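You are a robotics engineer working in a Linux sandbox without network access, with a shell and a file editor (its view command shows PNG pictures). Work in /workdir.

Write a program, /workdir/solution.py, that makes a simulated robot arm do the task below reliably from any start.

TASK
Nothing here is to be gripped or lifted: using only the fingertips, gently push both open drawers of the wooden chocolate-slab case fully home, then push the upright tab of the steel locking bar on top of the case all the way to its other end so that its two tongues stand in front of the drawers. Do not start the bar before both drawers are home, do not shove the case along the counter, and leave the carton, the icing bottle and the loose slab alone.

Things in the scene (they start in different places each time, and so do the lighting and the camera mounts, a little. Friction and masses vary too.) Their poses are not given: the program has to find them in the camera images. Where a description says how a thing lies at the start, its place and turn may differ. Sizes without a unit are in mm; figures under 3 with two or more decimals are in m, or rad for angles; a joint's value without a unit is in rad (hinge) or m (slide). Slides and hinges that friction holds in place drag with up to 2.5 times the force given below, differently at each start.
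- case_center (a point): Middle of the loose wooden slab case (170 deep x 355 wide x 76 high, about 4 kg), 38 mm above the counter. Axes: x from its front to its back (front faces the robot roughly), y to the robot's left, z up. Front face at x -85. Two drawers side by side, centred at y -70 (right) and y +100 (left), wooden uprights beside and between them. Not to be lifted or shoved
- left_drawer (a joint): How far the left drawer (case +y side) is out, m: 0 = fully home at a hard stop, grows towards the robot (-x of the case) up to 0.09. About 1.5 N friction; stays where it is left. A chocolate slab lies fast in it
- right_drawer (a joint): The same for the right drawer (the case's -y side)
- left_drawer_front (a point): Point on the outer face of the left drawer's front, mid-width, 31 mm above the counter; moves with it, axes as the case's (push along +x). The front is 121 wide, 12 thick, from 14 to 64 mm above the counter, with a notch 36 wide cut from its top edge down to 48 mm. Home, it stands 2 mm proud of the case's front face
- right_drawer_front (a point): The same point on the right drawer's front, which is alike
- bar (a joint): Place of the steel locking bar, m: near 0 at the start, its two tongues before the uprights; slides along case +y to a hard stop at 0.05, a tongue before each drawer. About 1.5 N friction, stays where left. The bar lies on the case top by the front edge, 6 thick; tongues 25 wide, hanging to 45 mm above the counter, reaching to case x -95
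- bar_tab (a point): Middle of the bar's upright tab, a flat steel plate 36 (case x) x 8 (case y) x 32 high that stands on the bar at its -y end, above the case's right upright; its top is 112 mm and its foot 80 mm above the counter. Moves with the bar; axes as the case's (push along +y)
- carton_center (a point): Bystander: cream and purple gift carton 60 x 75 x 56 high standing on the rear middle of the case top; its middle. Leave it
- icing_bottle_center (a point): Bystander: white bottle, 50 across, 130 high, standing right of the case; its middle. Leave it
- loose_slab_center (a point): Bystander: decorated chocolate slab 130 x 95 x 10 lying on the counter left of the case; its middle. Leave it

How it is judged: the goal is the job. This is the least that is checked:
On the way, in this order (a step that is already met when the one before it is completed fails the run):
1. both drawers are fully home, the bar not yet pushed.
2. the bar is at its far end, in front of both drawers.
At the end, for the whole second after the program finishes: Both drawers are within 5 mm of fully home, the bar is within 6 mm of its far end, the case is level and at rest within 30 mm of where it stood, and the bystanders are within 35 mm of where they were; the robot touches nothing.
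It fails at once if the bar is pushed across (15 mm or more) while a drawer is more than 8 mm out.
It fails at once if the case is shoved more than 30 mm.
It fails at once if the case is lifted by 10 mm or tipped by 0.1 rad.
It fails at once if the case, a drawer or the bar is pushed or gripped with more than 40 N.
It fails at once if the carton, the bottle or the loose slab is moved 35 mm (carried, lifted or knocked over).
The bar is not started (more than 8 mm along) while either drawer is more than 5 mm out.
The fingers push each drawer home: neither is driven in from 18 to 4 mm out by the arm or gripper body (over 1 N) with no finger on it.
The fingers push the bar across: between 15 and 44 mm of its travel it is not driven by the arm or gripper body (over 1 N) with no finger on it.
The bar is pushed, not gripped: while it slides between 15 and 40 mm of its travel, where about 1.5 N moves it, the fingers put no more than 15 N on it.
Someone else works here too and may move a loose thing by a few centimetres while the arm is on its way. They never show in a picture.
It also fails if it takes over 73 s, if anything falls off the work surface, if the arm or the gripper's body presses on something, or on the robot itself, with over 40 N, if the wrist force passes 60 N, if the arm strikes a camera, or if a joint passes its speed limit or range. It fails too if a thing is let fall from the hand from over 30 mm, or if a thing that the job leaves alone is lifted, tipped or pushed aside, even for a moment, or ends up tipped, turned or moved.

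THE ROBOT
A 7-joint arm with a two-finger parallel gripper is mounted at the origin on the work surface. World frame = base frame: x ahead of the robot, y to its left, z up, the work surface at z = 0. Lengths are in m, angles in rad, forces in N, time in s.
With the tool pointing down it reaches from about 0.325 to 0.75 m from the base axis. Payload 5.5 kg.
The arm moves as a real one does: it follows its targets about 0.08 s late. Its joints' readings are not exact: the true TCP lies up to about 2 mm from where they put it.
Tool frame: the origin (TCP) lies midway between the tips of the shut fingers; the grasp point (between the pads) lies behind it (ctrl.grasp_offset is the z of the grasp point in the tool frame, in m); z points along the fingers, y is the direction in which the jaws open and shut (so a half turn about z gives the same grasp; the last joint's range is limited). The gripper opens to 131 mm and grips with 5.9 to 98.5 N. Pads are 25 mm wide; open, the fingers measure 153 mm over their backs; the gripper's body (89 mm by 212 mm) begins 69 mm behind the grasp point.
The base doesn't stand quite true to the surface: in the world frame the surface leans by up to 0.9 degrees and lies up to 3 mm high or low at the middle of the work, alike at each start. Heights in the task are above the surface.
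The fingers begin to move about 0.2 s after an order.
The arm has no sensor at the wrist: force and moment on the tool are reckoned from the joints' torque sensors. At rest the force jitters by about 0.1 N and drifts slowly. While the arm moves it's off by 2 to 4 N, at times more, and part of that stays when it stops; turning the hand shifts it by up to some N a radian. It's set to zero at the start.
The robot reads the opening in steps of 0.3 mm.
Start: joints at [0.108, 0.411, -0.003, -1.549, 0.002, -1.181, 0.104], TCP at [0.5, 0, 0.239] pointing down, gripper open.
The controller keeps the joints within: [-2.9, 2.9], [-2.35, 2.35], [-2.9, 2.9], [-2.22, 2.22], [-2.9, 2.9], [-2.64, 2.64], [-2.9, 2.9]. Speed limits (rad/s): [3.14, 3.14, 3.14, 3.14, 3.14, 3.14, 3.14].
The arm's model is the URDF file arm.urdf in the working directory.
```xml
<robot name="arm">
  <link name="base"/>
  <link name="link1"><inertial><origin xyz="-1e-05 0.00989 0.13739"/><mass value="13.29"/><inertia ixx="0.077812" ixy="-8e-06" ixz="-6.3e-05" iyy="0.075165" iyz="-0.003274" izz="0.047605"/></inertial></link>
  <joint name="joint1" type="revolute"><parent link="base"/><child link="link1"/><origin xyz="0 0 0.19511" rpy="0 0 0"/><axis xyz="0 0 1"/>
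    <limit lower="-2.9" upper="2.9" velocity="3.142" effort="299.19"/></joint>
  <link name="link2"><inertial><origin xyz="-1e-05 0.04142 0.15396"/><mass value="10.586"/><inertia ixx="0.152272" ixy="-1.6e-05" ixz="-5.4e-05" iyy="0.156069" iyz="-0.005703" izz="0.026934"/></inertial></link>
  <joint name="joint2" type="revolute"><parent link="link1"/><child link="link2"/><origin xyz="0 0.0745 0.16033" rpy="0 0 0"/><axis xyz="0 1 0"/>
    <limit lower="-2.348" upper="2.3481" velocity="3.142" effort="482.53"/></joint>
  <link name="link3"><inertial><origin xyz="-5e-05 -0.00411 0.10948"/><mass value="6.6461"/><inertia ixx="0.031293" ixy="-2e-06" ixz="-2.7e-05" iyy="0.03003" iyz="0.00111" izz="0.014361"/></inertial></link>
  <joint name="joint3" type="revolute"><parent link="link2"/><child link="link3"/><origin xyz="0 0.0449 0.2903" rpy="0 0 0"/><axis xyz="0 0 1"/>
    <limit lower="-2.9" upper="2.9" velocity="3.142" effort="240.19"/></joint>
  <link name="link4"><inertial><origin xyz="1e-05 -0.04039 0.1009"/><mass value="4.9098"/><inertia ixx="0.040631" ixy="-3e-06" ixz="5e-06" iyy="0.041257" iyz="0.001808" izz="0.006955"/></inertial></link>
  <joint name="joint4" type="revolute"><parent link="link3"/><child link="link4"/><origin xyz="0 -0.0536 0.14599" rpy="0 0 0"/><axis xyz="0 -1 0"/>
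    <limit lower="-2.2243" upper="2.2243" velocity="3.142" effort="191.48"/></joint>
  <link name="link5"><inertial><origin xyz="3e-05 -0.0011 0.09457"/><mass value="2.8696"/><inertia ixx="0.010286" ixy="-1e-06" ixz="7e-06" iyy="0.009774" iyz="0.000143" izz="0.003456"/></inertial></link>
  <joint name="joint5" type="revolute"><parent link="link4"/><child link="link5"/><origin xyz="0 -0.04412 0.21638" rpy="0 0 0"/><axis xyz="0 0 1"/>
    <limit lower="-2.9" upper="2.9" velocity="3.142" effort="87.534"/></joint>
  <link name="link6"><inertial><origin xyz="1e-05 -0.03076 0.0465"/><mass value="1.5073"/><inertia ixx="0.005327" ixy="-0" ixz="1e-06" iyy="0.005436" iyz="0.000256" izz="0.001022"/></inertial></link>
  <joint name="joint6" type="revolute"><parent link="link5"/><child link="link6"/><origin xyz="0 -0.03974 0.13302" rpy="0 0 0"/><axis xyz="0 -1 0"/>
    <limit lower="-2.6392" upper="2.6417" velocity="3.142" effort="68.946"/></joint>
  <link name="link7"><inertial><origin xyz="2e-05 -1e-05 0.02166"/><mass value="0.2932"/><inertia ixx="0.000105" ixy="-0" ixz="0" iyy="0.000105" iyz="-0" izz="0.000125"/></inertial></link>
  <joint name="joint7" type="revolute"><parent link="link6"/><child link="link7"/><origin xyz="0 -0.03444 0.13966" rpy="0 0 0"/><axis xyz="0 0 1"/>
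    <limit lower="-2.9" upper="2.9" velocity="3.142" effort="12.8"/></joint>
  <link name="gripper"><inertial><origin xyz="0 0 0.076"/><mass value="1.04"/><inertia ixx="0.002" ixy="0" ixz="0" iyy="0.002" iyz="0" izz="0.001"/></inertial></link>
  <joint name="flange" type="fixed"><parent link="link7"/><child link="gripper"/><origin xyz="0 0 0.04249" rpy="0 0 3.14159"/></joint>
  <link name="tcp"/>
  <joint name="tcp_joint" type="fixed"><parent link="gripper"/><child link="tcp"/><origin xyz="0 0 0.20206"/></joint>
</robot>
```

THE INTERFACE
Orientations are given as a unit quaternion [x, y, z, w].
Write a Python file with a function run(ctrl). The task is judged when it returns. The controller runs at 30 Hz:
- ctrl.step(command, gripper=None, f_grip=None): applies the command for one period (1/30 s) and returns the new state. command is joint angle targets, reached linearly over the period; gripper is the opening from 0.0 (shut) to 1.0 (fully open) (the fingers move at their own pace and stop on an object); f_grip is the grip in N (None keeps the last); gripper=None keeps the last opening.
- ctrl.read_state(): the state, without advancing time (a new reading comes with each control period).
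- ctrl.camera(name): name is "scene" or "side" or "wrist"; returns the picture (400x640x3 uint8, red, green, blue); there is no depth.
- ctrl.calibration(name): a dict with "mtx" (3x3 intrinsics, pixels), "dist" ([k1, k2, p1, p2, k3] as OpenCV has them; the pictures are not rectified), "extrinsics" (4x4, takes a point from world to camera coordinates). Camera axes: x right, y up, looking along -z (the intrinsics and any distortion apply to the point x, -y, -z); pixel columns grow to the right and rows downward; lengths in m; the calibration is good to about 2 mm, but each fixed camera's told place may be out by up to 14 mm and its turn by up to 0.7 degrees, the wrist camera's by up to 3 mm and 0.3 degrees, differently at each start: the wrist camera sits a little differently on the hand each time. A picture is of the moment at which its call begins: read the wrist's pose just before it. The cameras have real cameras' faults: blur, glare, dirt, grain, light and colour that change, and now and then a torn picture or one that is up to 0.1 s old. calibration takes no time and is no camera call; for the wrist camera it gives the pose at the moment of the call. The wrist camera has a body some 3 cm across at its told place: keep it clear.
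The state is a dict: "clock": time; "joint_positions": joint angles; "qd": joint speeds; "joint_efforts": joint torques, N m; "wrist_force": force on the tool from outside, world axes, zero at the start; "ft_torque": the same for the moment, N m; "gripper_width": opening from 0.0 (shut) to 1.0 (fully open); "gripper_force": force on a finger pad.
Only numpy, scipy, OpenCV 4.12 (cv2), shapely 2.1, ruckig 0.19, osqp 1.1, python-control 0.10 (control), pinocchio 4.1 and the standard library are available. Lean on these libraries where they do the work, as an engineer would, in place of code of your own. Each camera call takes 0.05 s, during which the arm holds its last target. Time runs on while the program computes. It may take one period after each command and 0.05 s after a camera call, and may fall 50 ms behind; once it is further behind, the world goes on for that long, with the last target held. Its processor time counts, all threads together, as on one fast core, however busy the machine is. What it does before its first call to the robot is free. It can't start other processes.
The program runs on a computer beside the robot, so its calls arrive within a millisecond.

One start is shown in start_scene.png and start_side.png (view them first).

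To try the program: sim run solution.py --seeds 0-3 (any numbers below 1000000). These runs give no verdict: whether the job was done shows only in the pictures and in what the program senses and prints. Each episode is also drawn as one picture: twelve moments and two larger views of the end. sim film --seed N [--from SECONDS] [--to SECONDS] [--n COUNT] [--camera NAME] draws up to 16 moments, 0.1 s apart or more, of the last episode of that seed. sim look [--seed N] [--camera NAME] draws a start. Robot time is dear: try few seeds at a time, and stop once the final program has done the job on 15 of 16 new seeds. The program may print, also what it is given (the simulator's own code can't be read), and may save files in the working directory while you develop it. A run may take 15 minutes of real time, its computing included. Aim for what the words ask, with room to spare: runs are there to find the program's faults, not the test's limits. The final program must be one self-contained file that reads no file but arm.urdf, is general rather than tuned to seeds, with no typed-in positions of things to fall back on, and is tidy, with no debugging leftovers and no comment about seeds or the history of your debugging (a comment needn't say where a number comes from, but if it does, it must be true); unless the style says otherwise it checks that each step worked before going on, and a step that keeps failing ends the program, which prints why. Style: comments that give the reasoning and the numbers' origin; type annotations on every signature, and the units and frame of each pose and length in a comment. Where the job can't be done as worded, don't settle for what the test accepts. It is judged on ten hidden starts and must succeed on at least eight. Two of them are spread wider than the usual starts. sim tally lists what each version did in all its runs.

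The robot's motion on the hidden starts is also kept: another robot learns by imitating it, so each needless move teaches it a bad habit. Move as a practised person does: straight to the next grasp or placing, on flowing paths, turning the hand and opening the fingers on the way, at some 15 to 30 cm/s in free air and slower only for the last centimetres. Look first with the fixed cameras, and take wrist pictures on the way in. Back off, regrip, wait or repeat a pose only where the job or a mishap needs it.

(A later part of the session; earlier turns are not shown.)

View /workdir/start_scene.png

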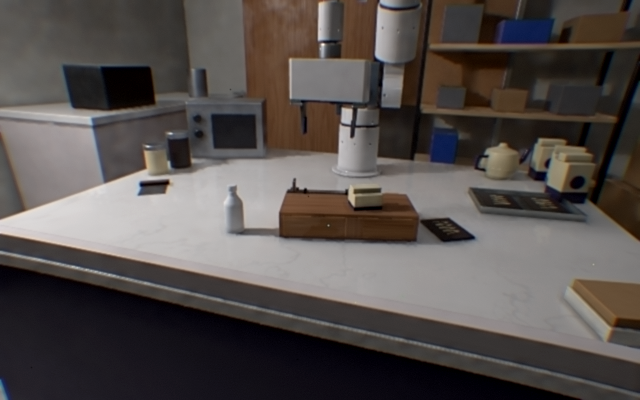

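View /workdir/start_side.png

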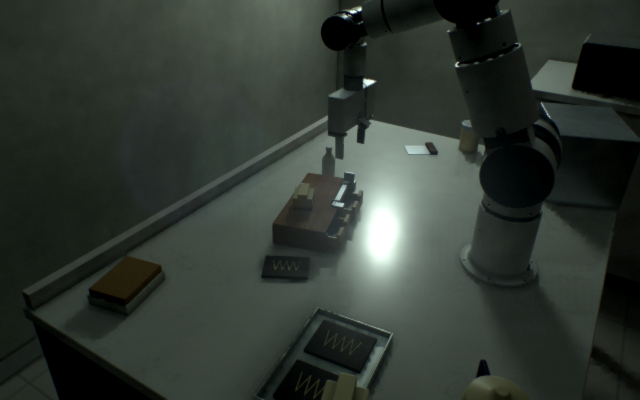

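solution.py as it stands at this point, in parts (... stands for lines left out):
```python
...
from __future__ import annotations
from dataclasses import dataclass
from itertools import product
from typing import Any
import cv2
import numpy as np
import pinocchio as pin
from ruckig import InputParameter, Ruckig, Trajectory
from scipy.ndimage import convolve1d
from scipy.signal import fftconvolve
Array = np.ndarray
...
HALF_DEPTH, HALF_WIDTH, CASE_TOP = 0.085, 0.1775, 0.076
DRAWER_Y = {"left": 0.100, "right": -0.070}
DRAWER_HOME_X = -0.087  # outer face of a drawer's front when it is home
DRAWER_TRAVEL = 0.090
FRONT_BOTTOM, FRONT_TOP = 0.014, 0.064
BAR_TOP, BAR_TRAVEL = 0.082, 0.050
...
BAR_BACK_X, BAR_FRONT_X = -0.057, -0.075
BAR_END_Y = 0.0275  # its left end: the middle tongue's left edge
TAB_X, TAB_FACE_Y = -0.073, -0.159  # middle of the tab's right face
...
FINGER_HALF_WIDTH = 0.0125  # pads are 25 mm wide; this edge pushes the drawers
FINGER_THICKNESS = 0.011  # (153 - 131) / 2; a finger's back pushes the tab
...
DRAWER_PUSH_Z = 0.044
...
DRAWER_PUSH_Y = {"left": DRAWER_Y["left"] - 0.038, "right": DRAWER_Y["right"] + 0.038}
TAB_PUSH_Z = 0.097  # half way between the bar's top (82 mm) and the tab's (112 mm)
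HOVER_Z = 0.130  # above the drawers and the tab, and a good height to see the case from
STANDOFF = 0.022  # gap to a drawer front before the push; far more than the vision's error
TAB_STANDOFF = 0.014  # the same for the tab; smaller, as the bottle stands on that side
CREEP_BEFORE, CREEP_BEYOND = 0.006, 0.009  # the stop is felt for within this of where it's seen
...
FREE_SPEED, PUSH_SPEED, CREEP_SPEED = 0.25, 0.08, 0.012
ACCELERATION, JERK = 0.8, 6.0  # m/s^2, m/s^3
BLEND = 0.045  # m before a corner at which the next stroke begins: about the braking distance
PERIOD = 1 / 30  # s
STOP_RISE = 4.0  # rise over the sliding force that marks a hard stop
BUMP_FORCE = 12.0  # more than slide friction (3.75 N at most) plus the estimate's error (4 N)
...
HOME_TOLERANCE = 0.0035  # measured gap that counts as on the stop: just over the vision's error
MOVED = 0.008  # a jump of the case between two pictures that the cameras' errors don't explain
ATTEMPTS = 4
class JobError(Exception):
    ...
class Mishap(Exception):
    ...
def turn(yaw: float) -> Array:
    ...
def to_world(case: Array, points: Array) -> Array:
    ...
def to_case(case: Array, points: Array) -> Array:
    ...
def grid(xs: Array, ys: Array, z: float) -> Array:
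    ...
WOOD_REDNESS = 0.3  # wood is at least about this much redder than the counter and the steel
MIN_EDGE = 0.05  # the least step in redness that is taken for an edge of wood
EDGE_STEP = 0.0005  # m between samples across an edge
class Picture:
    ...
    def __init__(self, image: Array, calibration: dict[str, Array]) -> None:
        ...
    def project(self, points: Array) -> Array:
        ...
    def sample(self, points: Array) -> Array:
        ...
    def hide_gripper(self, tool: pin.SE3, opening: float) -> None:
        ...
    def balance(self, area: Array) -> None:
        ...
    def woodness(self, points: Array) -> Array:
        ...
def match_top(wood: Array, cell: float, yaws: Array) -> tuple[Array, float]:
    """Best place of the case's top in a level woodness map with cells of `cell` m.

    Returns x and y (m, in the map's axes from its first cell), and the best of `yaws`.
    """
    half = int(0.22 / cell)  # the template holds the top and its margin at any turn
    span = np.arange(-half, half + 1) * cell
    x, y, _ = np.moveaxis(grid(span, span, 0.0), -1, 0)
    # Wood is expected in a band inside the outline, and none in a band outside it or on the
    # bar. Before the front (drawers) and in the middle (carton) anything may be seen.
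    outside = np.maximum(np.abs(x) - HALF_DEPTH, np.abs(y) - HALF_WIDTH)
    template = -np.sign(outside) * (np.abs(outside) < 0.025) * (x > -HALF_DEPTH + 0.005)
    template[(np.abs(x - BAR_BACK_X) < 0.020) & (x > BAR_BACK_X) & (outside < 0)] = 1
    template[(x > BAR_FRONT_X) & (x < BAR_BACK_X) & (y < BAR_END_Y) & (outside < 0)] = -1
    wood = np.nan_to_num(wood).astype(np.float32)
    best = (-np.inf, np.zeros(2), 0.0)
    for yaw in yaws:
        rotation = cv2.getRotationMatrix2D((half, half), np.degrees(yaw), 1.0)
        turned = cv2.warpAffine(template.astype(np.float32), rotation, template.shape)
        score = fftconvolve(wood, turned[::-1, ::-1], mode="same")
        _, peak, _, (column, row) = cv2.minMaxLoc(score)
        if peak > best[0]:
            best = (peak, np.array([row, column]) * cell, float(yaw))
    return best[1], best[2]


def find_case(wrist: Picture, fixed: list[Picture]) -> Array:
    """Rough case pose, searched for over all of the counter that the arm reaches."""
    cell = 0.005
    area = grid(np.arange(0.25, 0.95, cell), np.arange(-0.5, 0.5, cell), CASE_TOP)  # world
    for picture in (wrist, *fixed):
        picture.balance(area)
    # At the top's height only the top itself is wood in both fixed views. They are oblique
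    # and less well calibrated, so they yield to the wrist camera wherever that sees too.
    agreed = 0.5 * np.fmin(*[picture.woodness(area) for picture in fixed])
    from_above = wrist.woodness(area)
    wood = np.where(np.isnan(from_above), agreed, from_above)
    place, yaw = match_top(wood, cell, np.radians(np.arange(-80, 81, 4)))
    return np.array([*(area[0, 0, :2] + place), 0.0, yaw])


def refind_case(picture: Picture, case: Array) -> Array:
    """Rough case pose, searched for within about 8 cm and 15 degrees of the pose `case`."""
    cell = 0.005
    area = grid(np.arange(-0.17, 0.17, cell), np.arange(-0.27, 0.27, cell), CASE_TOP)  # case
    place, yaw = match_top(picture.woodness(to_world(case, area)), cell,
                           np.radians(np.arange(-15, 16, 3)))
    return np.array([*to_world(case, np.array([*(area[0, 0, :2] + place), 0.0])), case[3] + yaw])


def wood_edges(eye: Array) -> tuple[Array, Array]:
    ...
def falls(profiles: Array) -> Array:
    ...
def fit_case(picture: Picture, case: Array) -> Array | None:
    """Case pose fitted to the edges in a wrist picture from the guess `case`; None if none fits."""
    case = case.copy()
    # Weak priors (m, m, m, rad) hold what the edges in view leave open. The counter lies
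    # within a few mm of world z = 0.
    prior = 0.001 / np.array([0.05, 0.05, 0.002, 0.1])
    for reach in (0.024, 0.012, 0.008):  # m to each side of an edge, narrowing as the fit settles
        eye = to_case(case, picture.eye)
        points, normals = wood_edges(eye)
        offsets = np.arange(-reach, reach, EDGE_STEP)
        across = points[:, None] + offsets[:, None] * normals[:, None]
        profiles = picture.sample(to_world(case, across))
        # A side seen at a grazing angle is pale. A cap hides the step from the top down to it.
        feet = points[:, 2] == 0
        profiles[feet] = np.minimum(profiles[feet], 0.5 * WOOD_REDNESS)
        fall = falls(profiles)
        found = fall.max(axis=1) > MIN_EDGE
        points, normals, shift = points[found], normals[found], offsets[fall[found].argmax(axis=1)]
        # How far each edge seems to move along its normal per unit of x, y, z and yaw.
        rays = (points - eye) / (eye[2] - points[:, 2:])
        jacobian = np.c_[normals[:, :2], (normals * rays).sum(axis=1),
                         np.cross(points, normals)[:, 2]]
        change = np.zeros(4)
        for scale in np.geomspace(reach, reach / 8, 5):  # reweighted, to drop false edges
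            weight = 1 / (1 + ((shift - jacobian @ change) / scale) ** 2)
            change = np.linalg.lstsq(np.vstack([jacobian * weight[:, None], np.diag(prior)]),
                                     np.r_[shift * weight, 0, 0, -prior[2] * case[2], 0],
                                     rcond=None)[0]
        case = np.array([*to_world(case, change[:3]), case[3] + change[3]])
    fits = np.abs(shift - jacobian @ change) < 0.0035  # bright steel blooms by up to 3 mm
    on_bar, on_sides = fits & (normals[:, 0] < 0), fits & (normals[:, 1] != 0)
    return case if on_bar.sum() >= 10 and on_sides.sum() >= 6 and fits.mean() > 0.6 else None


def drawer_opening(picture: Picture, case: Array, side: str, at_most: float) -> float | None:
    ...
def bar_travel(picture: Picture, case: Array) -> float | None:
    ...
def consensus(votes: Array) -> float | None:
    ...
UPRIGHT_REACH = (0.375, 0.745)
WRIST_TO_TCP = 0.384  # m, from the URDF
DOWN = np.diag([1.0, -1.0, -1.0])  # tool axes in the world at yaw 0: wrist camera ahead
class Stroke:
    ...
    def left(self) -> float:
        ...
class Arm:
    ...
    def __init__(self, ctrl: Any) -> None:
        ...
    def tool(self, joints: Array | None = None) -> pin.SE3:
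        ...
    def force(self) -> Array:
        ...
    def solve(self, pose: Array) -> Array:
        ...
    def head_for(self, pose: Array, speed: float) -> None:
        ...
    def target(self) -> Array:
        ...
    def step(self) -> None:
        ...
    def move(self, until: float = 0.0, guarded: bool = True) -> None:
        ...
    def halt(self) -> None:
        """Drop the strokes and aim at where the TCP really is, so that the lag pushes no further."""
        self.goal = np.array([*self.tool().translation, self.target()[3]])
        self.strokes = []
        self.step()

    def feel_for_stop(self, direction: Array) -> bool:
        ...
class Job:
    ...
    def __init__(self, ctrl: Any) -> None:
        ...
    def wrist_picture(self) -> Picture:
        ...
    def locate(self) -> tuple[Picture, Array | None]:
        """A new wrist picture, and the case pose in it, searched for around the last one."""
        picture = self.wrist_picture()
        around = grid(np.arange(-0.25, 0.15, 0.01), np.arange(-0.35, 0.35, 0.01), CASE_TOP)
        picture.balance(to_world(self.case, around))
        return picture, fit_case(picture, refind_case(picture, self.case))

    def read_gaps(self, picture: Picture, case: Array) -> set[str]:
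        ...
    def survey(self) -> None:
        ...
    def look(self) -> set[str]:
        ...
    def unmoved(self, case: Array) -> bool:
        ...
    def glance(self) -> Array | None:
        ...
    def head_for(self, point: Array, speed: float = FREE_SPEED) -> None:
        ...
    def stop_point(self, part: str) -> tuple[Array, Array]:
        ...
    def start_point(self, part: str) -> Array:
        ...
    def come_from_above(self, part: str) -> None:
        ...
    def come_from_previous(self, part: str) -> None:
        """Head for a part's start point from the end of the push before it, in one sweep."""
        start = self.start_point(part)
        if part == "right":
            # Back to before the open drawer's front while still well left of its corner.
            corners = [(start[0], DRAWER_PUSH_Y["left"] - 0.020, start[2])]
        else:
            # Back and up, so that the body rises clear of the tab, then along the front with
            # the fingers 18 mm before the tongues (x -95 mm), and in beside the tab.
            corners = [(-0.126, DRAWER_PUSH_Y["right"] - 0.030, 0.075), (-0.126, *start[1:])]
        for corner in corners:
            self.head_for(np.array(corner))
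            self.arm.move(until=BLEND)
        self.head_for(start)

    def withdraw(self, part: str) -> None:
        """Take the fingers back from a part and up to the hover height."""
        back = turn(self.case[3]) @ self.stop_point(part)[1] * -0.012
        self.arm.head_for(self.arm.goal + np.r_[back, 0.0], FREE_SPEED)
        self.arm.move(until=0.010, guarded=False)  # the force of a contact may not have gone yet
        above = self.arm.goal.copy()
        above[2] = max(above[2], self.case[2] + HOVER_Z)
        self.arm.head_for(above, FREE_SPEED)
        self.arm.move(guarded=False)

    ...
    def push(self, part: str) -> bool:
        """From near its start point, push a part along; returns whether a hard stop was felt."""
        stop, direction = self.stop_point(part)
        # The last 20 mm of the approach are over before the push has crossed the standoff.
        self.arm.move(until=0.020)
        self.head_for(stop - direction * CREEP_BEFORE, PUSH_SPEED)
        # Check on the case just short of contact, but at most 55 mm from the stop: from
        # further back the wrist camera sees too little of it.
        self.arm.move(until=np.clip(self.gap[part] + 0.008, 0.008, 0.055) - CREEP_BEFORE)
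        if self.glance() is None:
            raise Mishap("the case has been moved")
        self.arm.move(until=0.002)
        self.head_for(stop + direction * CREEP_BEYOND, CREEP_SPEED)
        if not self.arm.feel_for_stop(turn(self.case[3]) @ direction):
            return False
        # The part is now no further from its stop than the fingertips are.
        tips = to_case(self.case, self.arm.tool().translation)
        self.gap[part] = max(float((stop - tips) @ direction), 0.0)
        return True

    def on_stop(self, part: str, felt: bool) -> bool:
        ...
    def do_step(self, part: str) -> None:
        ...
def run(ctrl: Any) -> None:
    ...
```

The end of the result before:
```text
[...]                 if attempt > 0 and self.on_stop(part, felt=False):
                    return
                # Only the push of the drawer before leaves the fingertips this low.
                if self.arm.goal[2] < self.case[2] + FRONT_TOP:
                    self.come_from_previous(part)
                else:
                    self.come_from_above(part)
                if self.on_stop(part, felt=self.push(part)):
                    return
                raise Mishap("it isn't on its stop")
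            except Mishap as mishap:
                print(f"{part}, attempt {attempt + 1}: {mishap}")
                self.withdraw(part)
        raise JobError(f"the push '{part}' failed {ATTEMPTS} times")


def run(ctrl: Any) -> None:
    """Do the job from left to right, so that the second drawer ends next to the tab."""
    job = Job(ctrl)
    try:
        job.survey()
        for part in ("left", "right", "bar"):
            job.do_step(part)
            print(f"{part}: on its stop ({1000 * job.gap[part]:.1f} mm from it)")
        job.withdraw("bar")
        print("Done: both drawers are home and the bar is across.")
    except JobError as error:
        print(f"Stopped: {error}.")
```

```bash
cd /workdir; python3 - <<'E'
s=open('solution.py').read()
def R(a,b):
    global s
    assert a in s,a
    s=s.replace(a,b)
R('''    # Wood is expected in a band inside the outline, and none in a band outside it or on the
    # bar. Before the front (drawers) and in the middle (carton) anything may be seen.
''','''    # Wood is expected in bands inside the outline and behind the bar, and none in a band outside
    # or on the bar. Before the front (drawers) and in the middle (carton) anything may be seen.
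''')
R("template[(np.abs(x - BAR_BACK_X) < 0.020) & (x > BAR_BACK_X) & (outside < 0)] = 1","template[(x > BAR_BACK_X) & (x < BAR_BACK_X + 0.020) & (outside < 0)] = 1")
R("    cell = 0.005\n","    cell = 0.005  # m\n")
R("    case = case.copy()\n","")
R('"""Drop the strokes and aim at where the TCP really is, so that the lag pushes no further."""','"""Drop the strokes and aim at where the TCP is, so that the lag pushes no further."""')
R("        around = grid(","        # The case and the counter about it, in the case frame.\n        around = grid(")
R('''        """Take the fingers back from a part and up to the hover height."""
        back = turn(self.case[3]) @ self.stop_point(part)[1] * -0.012
''','''        """Take the fingers back from a part and up to the hover height.

        This is also the way out of a bump, so it isn't guarded itself.
        """
        back = turn(self.case[3]) @ self.stop_point(part)[1] * -0.012  # m, world
''')
R("guarded=False)  # the force of a contact may not have gone yet\n        above = self.arm.goal.copy()","guarded=False)  # rise only once the tips have let go\n        above = self.arm.goal.copy()  # TCP pose")
R("        start = self.start_point(part)\n","        start = self.start_point(part)  # case frame, as are the corners of the path\n")
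R("        tips = to_case(self.case, self.arm.tool().translation)\n","        tips = to_case(self.case, self.arm.tool().translation)  # case frame\n")
open('solution.py','w').write(s)
E
awk 'length>100{print FILENAME": "FNR}' solution.py; grep -n -i -e seed -e dbg -e debug solution.py; sim run solution.py --seeds 100-107
```

```text
seed 100: ran (11.25 s)
  peaks (forces smoothed over 0.04 s; joint_speed as a share of its limit): {'wrist_N': 9.65, 'joint_speed': 0.35}
  printed:
    left: on its stop (0.4 mm from it)
    right: on its stop (0.0 mm from it)
    bar: on its stop (-1.0 mm from it)
    Done: both drawers are home and the bar is across.
seed 101: ran (10.37 s)
  peaks (forces smoothed over 0.04 s; joint_speed as a share of its limit): {'wrist_N': 11.03, 'joint_speed': 0.2}
  printed:
    left: on its stop (1.1 mm from it)
    right: on its stop (-0.1 mm from it)
    bar: on its stop (-1.1 mm from it)
    Done: both drawers are home and the bar is across.
seed 102: ran (10.3 s)
  peaks (forces smoothed over 0.04 s; joint_speed as a share of its limit): {'wrist_N': 12.03, 'joint_speed': 0.27}
  printed:
    left: on its stop (0.0 mm from it)
    right: on its stop (0.5 mm from it)
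    bar: on its stop (-0.7 mm from it)
    Done: both drawers are home and the bar is across.
seed 103: ran (10.27 s)
  peaks (forces smoothed over 0.04 s; joint_speed as a share of its limit): {'wrist_N': 10.78, 'joint_speed': 0.23}
  printed:
    left: on its stop (-1.5 mm from it)
    right: on its stop (-0.8 mm from it)
    bar: on its stop (-0.2 mm from it)
    Done: both drawers are home and the bar is across.
seed 104: ran (10.86 s, 0.06 s of it while the program computed)
  peaks (forces smoothed over 0.04 s; joint_speed as a share of its limit): {'wrist_N': 10.45, 'joint_speed': 0.29}
  printed:
    left: on its stop (-0.9 mm from it)
    right: on its stop (0.1 mm from it)
    bar: on its stop (-1.1 mm from it)
    Done: both drawers are home and the bar is across.
seed 105: ran (10.98 s)
  peaks (forces smoothed over 0.04 s; joint_speed as a share of its limit): {'wrist_N': 10.16, 'joint_speed': 0.21}
  printed:
    left: on its stop (1.3 mm from it)
    right: on its stop (-0.4 mm from it)
    bar: on its stop (-0.4 mm from it)
    Done: both drawers are home and the bar is across.
seed 106: ran (10.54 s, 0.07 s of it while the program computed)
  peaks (forces smoothed over 0.04 s; joint_speed as a share of its limit): {'wrist_N': 10.56, 'joint_speed': 0.24}
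  printed:
    left: on its stop (-1.2 mm from it)
    right: on its stop (0.0 mm from it)
    bar: on its stop (-0.4 mm from it)
    Done: both drawers are home and the bar is across.
seed 107: ran (10.31 s, 0.07 s of it while the program computed)
  peaks (forces smoothed over 0.04 s; joint_speed as a share of its limit): {'wrist_N': 11.18, 'joint_speed': 0.19}
  printed:
    left: on its stop (1.3 mm from it)
    right: on its stop (-0.0 mm from it)
    bar: on its stop (-0.6 mm from it)
    Done: both drawers are home and the bar is across.
seed 100 drawn, picture: /workdir/pics/film_44_100.png
seed 101 drawn, picture: /workdir/pics/film_44_101.png
seed 102 drawn, picture: /workdir/pics/film_44_102.png
seed 103 drawn, picture: /workdir/pics/film_44_103.png
seed 104 drawn, picture: /workdir/pics/film_44_104.png
seed 105 drawn, picture: /workdir/pics/film_44_105.png
seed 106 drawn, picture: /workdir/pics/film_44_106.png
seed 107 drawn, picture: /workdir/pics/film_44_107.png
8 run
```

```bash
cd /workdir; sim run solution.py --seeds 108-115 | grep -v drawn; python3 - <<'E'
import cv2,glob,numpy as np
T=[];U=[]
for s in range(100,116):
    im=cv2.imread(glob.glob(f'pics/film_*_{s}.png')[-1]);w=im[675:975,0:480];sd=im[820:1020,740:1060]
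    T.append(np.vstack([w,cv2.resize(sd,(480,300))]));cv2.putText(T[-1],str(s),(400,30),0,.8,(0,0,255),2)
    U.append(np.hstack([im[60:180,50:290],im[510:630,950:1190]]))
for k in (0,1):cv2.imwrite(f'pics/e{k}.png',np.vstack([np.hstack(T[i:i+4]) for i in(8*k,8*k+4)]))
cv2.imwrite('pics/e2.png',np.vstack([np.hstack(U[i:i+4]) for i in range(0,16,4)]))
E
sim tally
```

View /workdir/pics/e0.png

View /workdir/pics/e1.png

View /workdir/pics/e2.png

```text
seed 108: ran (10.5 s)
  peaks (forces smoothed over 0.04 s; joint_speed as a share of its limit): {'wrist_N': 12.21, 'joint_speed': 0.17}
  printed:
    left: on its stop (-1.5 mm from it)
    right: on its stop (0.0 mm from it)
    bar: on its stop (-1.4 mm from it)
    Done: both drawers are home and the bar is across.
seed 109: ran (10.57 s)
  peaks (forces smoothed over 0.04 s; joint_speed as a share of its limit): {'wrist_N': 12.03, 'joint_speed': 0.2}
  printed:
    left: on its stop (-1.6 mm from it)
    right: on its stop (-0.2 mm from it)
    bar: on its stop (-0.9 mm from it)
    Done: both drawers are home and the bar is across.
seed 110: ran (10.8 s)
  peaks (forces smoothed over 0.04 s; joint_speed as a share of its limit): {'wrist_N': 11.8, 'joint_speed': 0.21}
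  printed:
    left: on its stop (-0.7 mm from it)
    right: on its stop (-0.3 mm from it)
    bar: on its stop (-0.7 mm from it)
    Done: both drawers are home and the bar is across.
seed 111: ran (10.48 s, 0.08 s of it while the program computed)
  peaks (forces smoothed over 0.04 s; joint_speed as a share of its limit): {'wrist_N': 10.06, 'joint_speed': 0.21}
  printed:
    left: on its stop (-0.7 mm from it)
    right: on its stop (-0.6 mm from it)
    bar: on its stop (-0.8 mm from it)
    Done: both drawers are home and the bar is across.
seed 112: ran (10.8 s)
  peaks (forces smoothed over 0.04 s; joint_speed as a share of its limit): {'wrist_N': 11.32, 'joint_speed': 0.21}
  printed:
    left: on its stop (-0.4 mm from it)
    right: on its stop (-0.5 mm from it)
    bar: on its stop (-1.0 mm from it)
    Done: both drawers are home and the bar is across.
seed 113: ran (10.7 s)
  peaks (forces smoothed over 0.04 s; joint_speed as a share of its limit): {'wrist_N': 10.42, 'joint_speed': 0.21}
  printed:
    left: on its stop (0.6 mm from it)
    right: on its stop (-0.4 mm from it)
    bar: on its stop (-0.7 mm from it)
    Done: both drawers are home and the bar is across.
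seed 114: ran (10.5 s)
  peaks (forces smoothed over 0.04 s; joint_speed as a share of its limit): {'wrist_N': 12.36, 'joint_speed': 0.21}
  printed:
    left: on its stop (-1.9 mm from it)
    right: on its stop (0.4 mm from it)
    bar: on its stop (-1.0 mm from it)
    Done: both drawers are home and the bar is across.
seed 115: ran (10.67 s)
  peaks (forces smoothed over 0.04 s; joint_speed as a share of its limit): {'wrist_N': 11.43, 'joint_speed': 0.22}
  printed:
    left: on its stop (-2.0 mm from it)
    right: on its stop (-0.6 mm from it)
    bar: on its stop (-0.8 mm from it)
    Done: both drawers are home and the bar is across.
8 run
version 1, dev/grab.py: 12 runs, on seeds 0-11; peak wrist force 0 N, highest fall 0 mm, largest shift of a thing to be left alone 0 mm
version 2, dev/survey.py: 1 runs, on seeds 9; peak wrist force 2 N, highest fall 0 mm, largest shift of a thing to be left alone 0 mm
version 3, dev/dbg.py: 2 runs, on seeds 9-10; peak wrist force 26 N, highest fall 0 mm, largest shift of a thing to be left alone 4 mm
version 4, dev/dbg.py: 4 runs, on seeds 0-3; peak wrist force 11 N, highest fall 0 mm, largest shift of a thing to be left alone 0 mm
version 5, dev/dbg.py: 4 runs, on seeds 4-7; peak wrist force 13 N, highest fall 0 mm, largest shift of a thing to be left alone 0 mm
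version 6, dev/dbg.py: 8 runs, on seeds 12-19; peak wrist force 14 N, highest fall 0 mm, largest shift of a thing to be left alone 0 mm
version 7, dev/dbg_mv.py: 2 runs, on seeds 20-21; peak wrist force 10 N, highest fall 0 mm, largest shift of a thing to be left alone 0 mm
version 8, dev/dbg.py: 3 runs, on seeds 4-5,12; peak wrist force 12 N, highest fall 0 mm, largest shift of a thing to be left alone 0 mm
version 9, solution.py as it stands: 16 runs, on seeds 100-115; peak wrist force 12 N, highest fall 0 mm, largest shift of a thing to be left alone 0 mm
```

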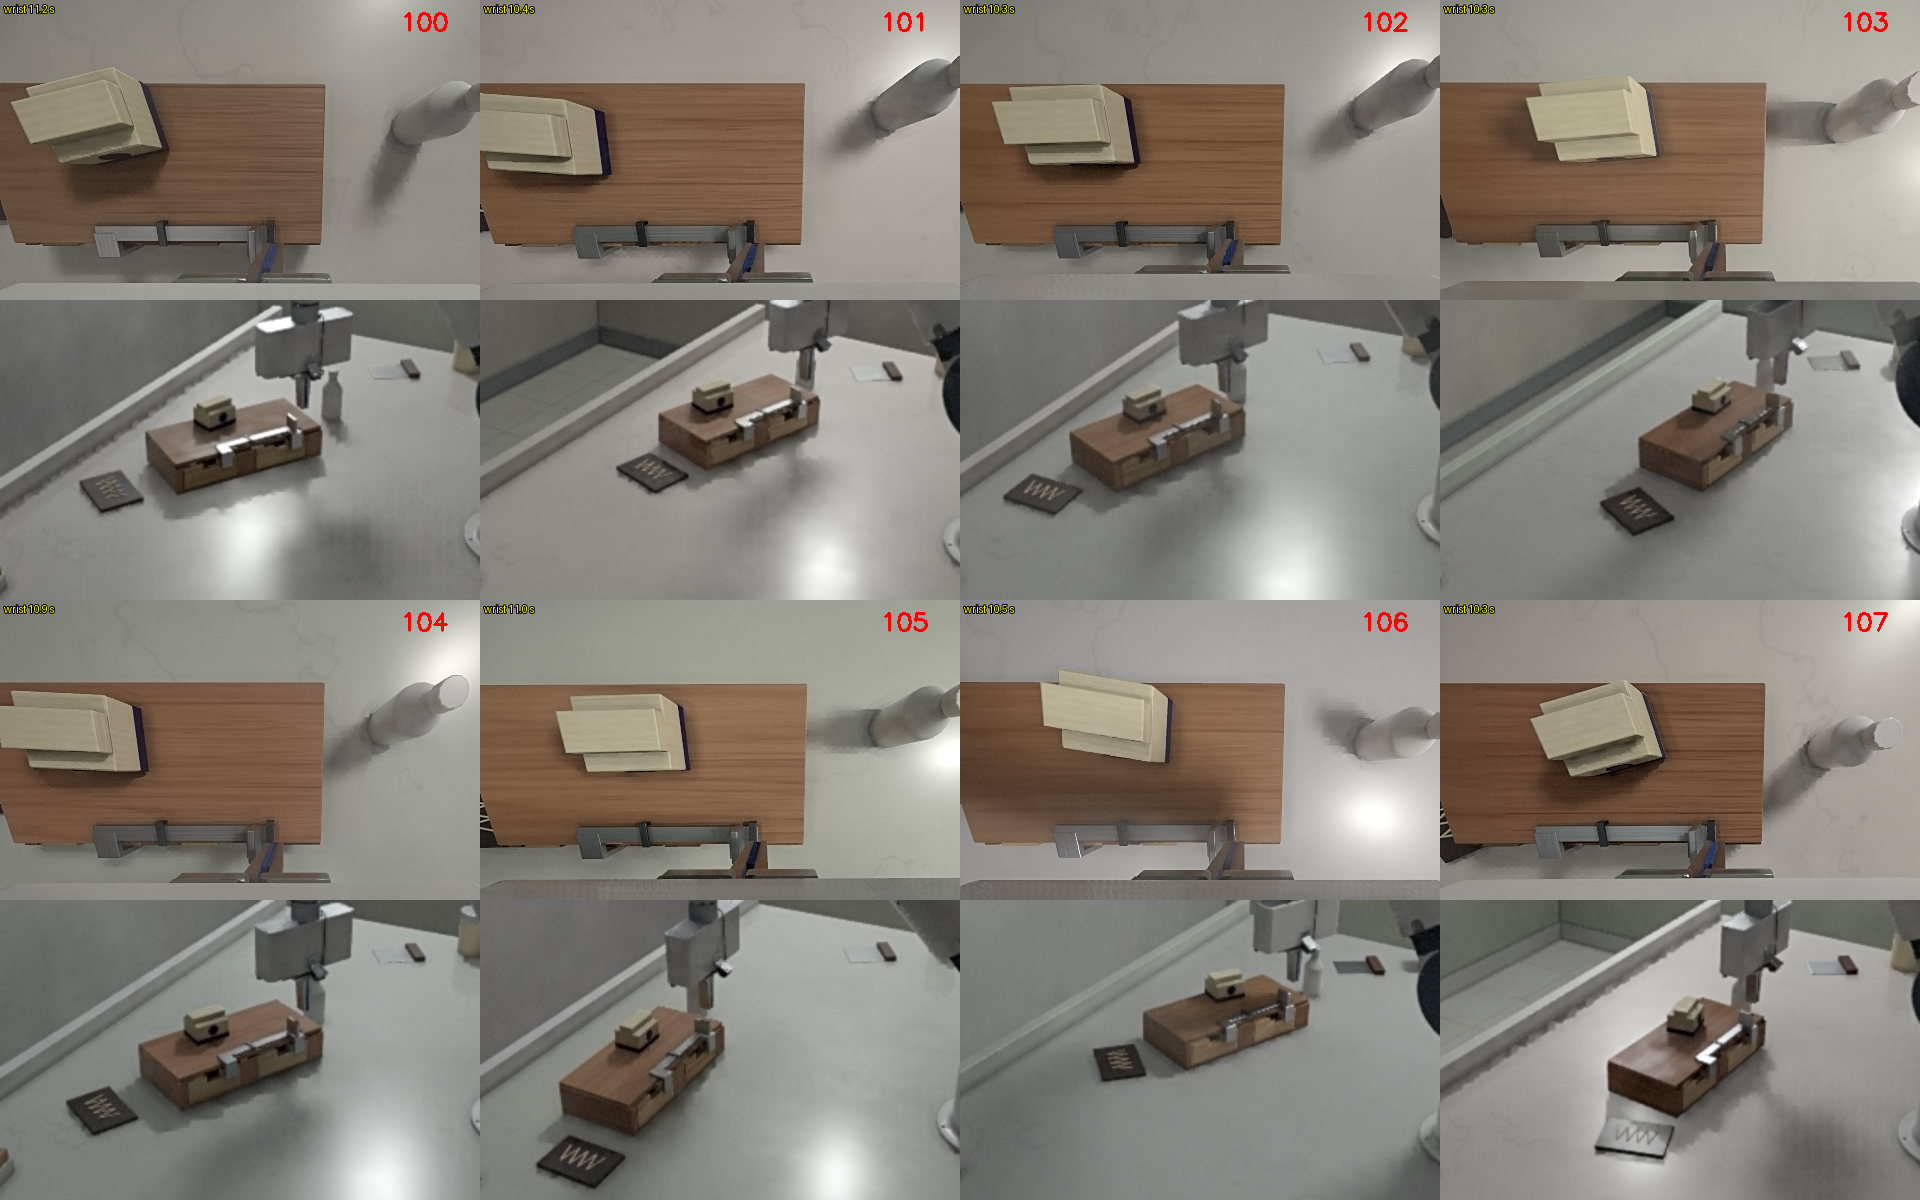

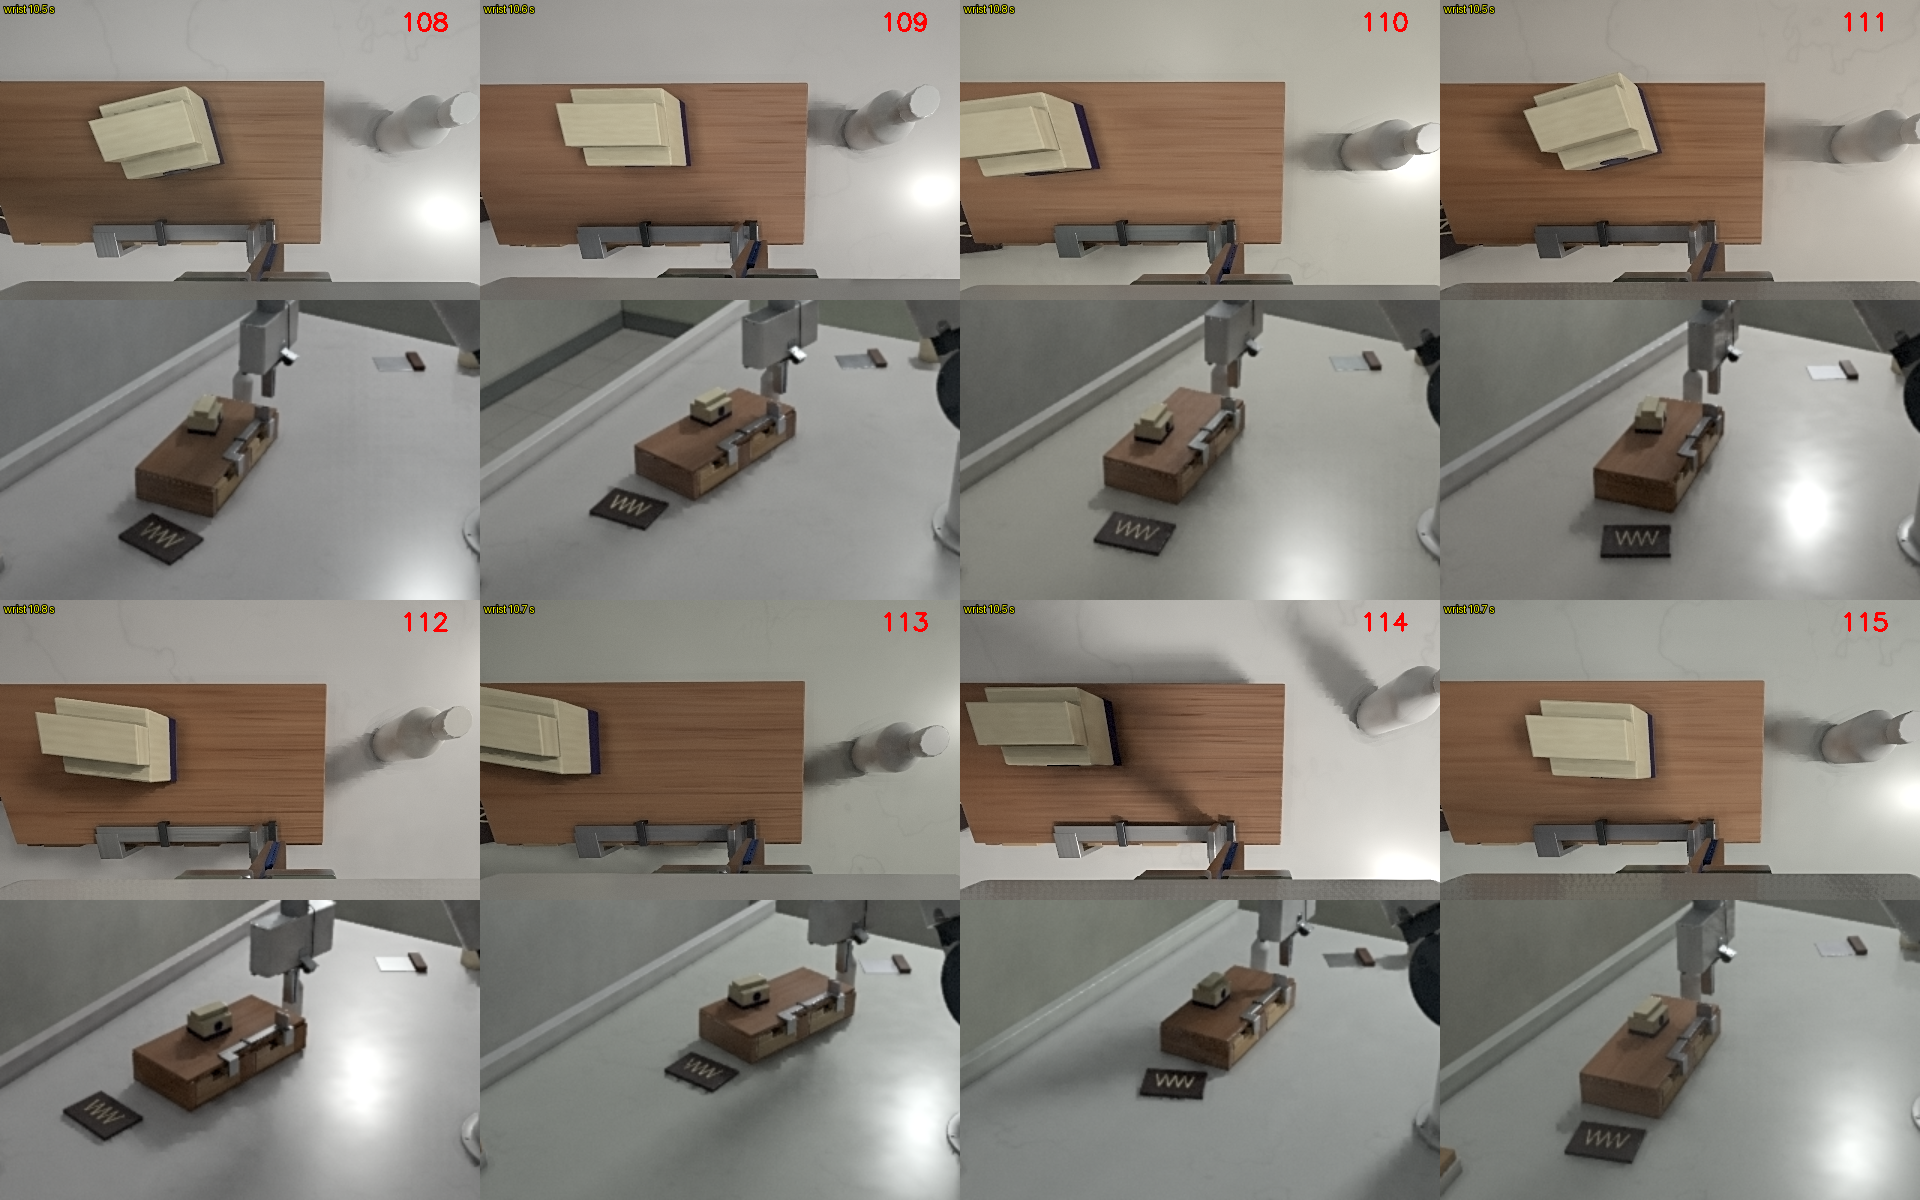

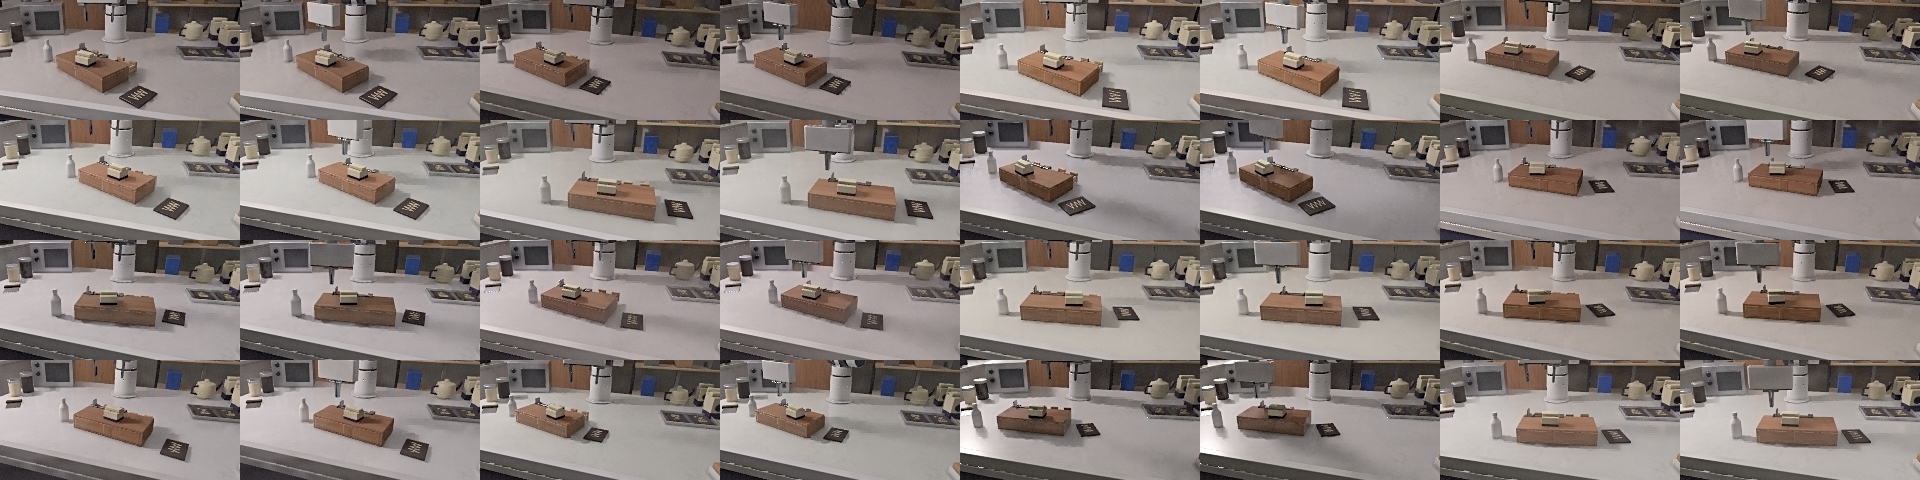

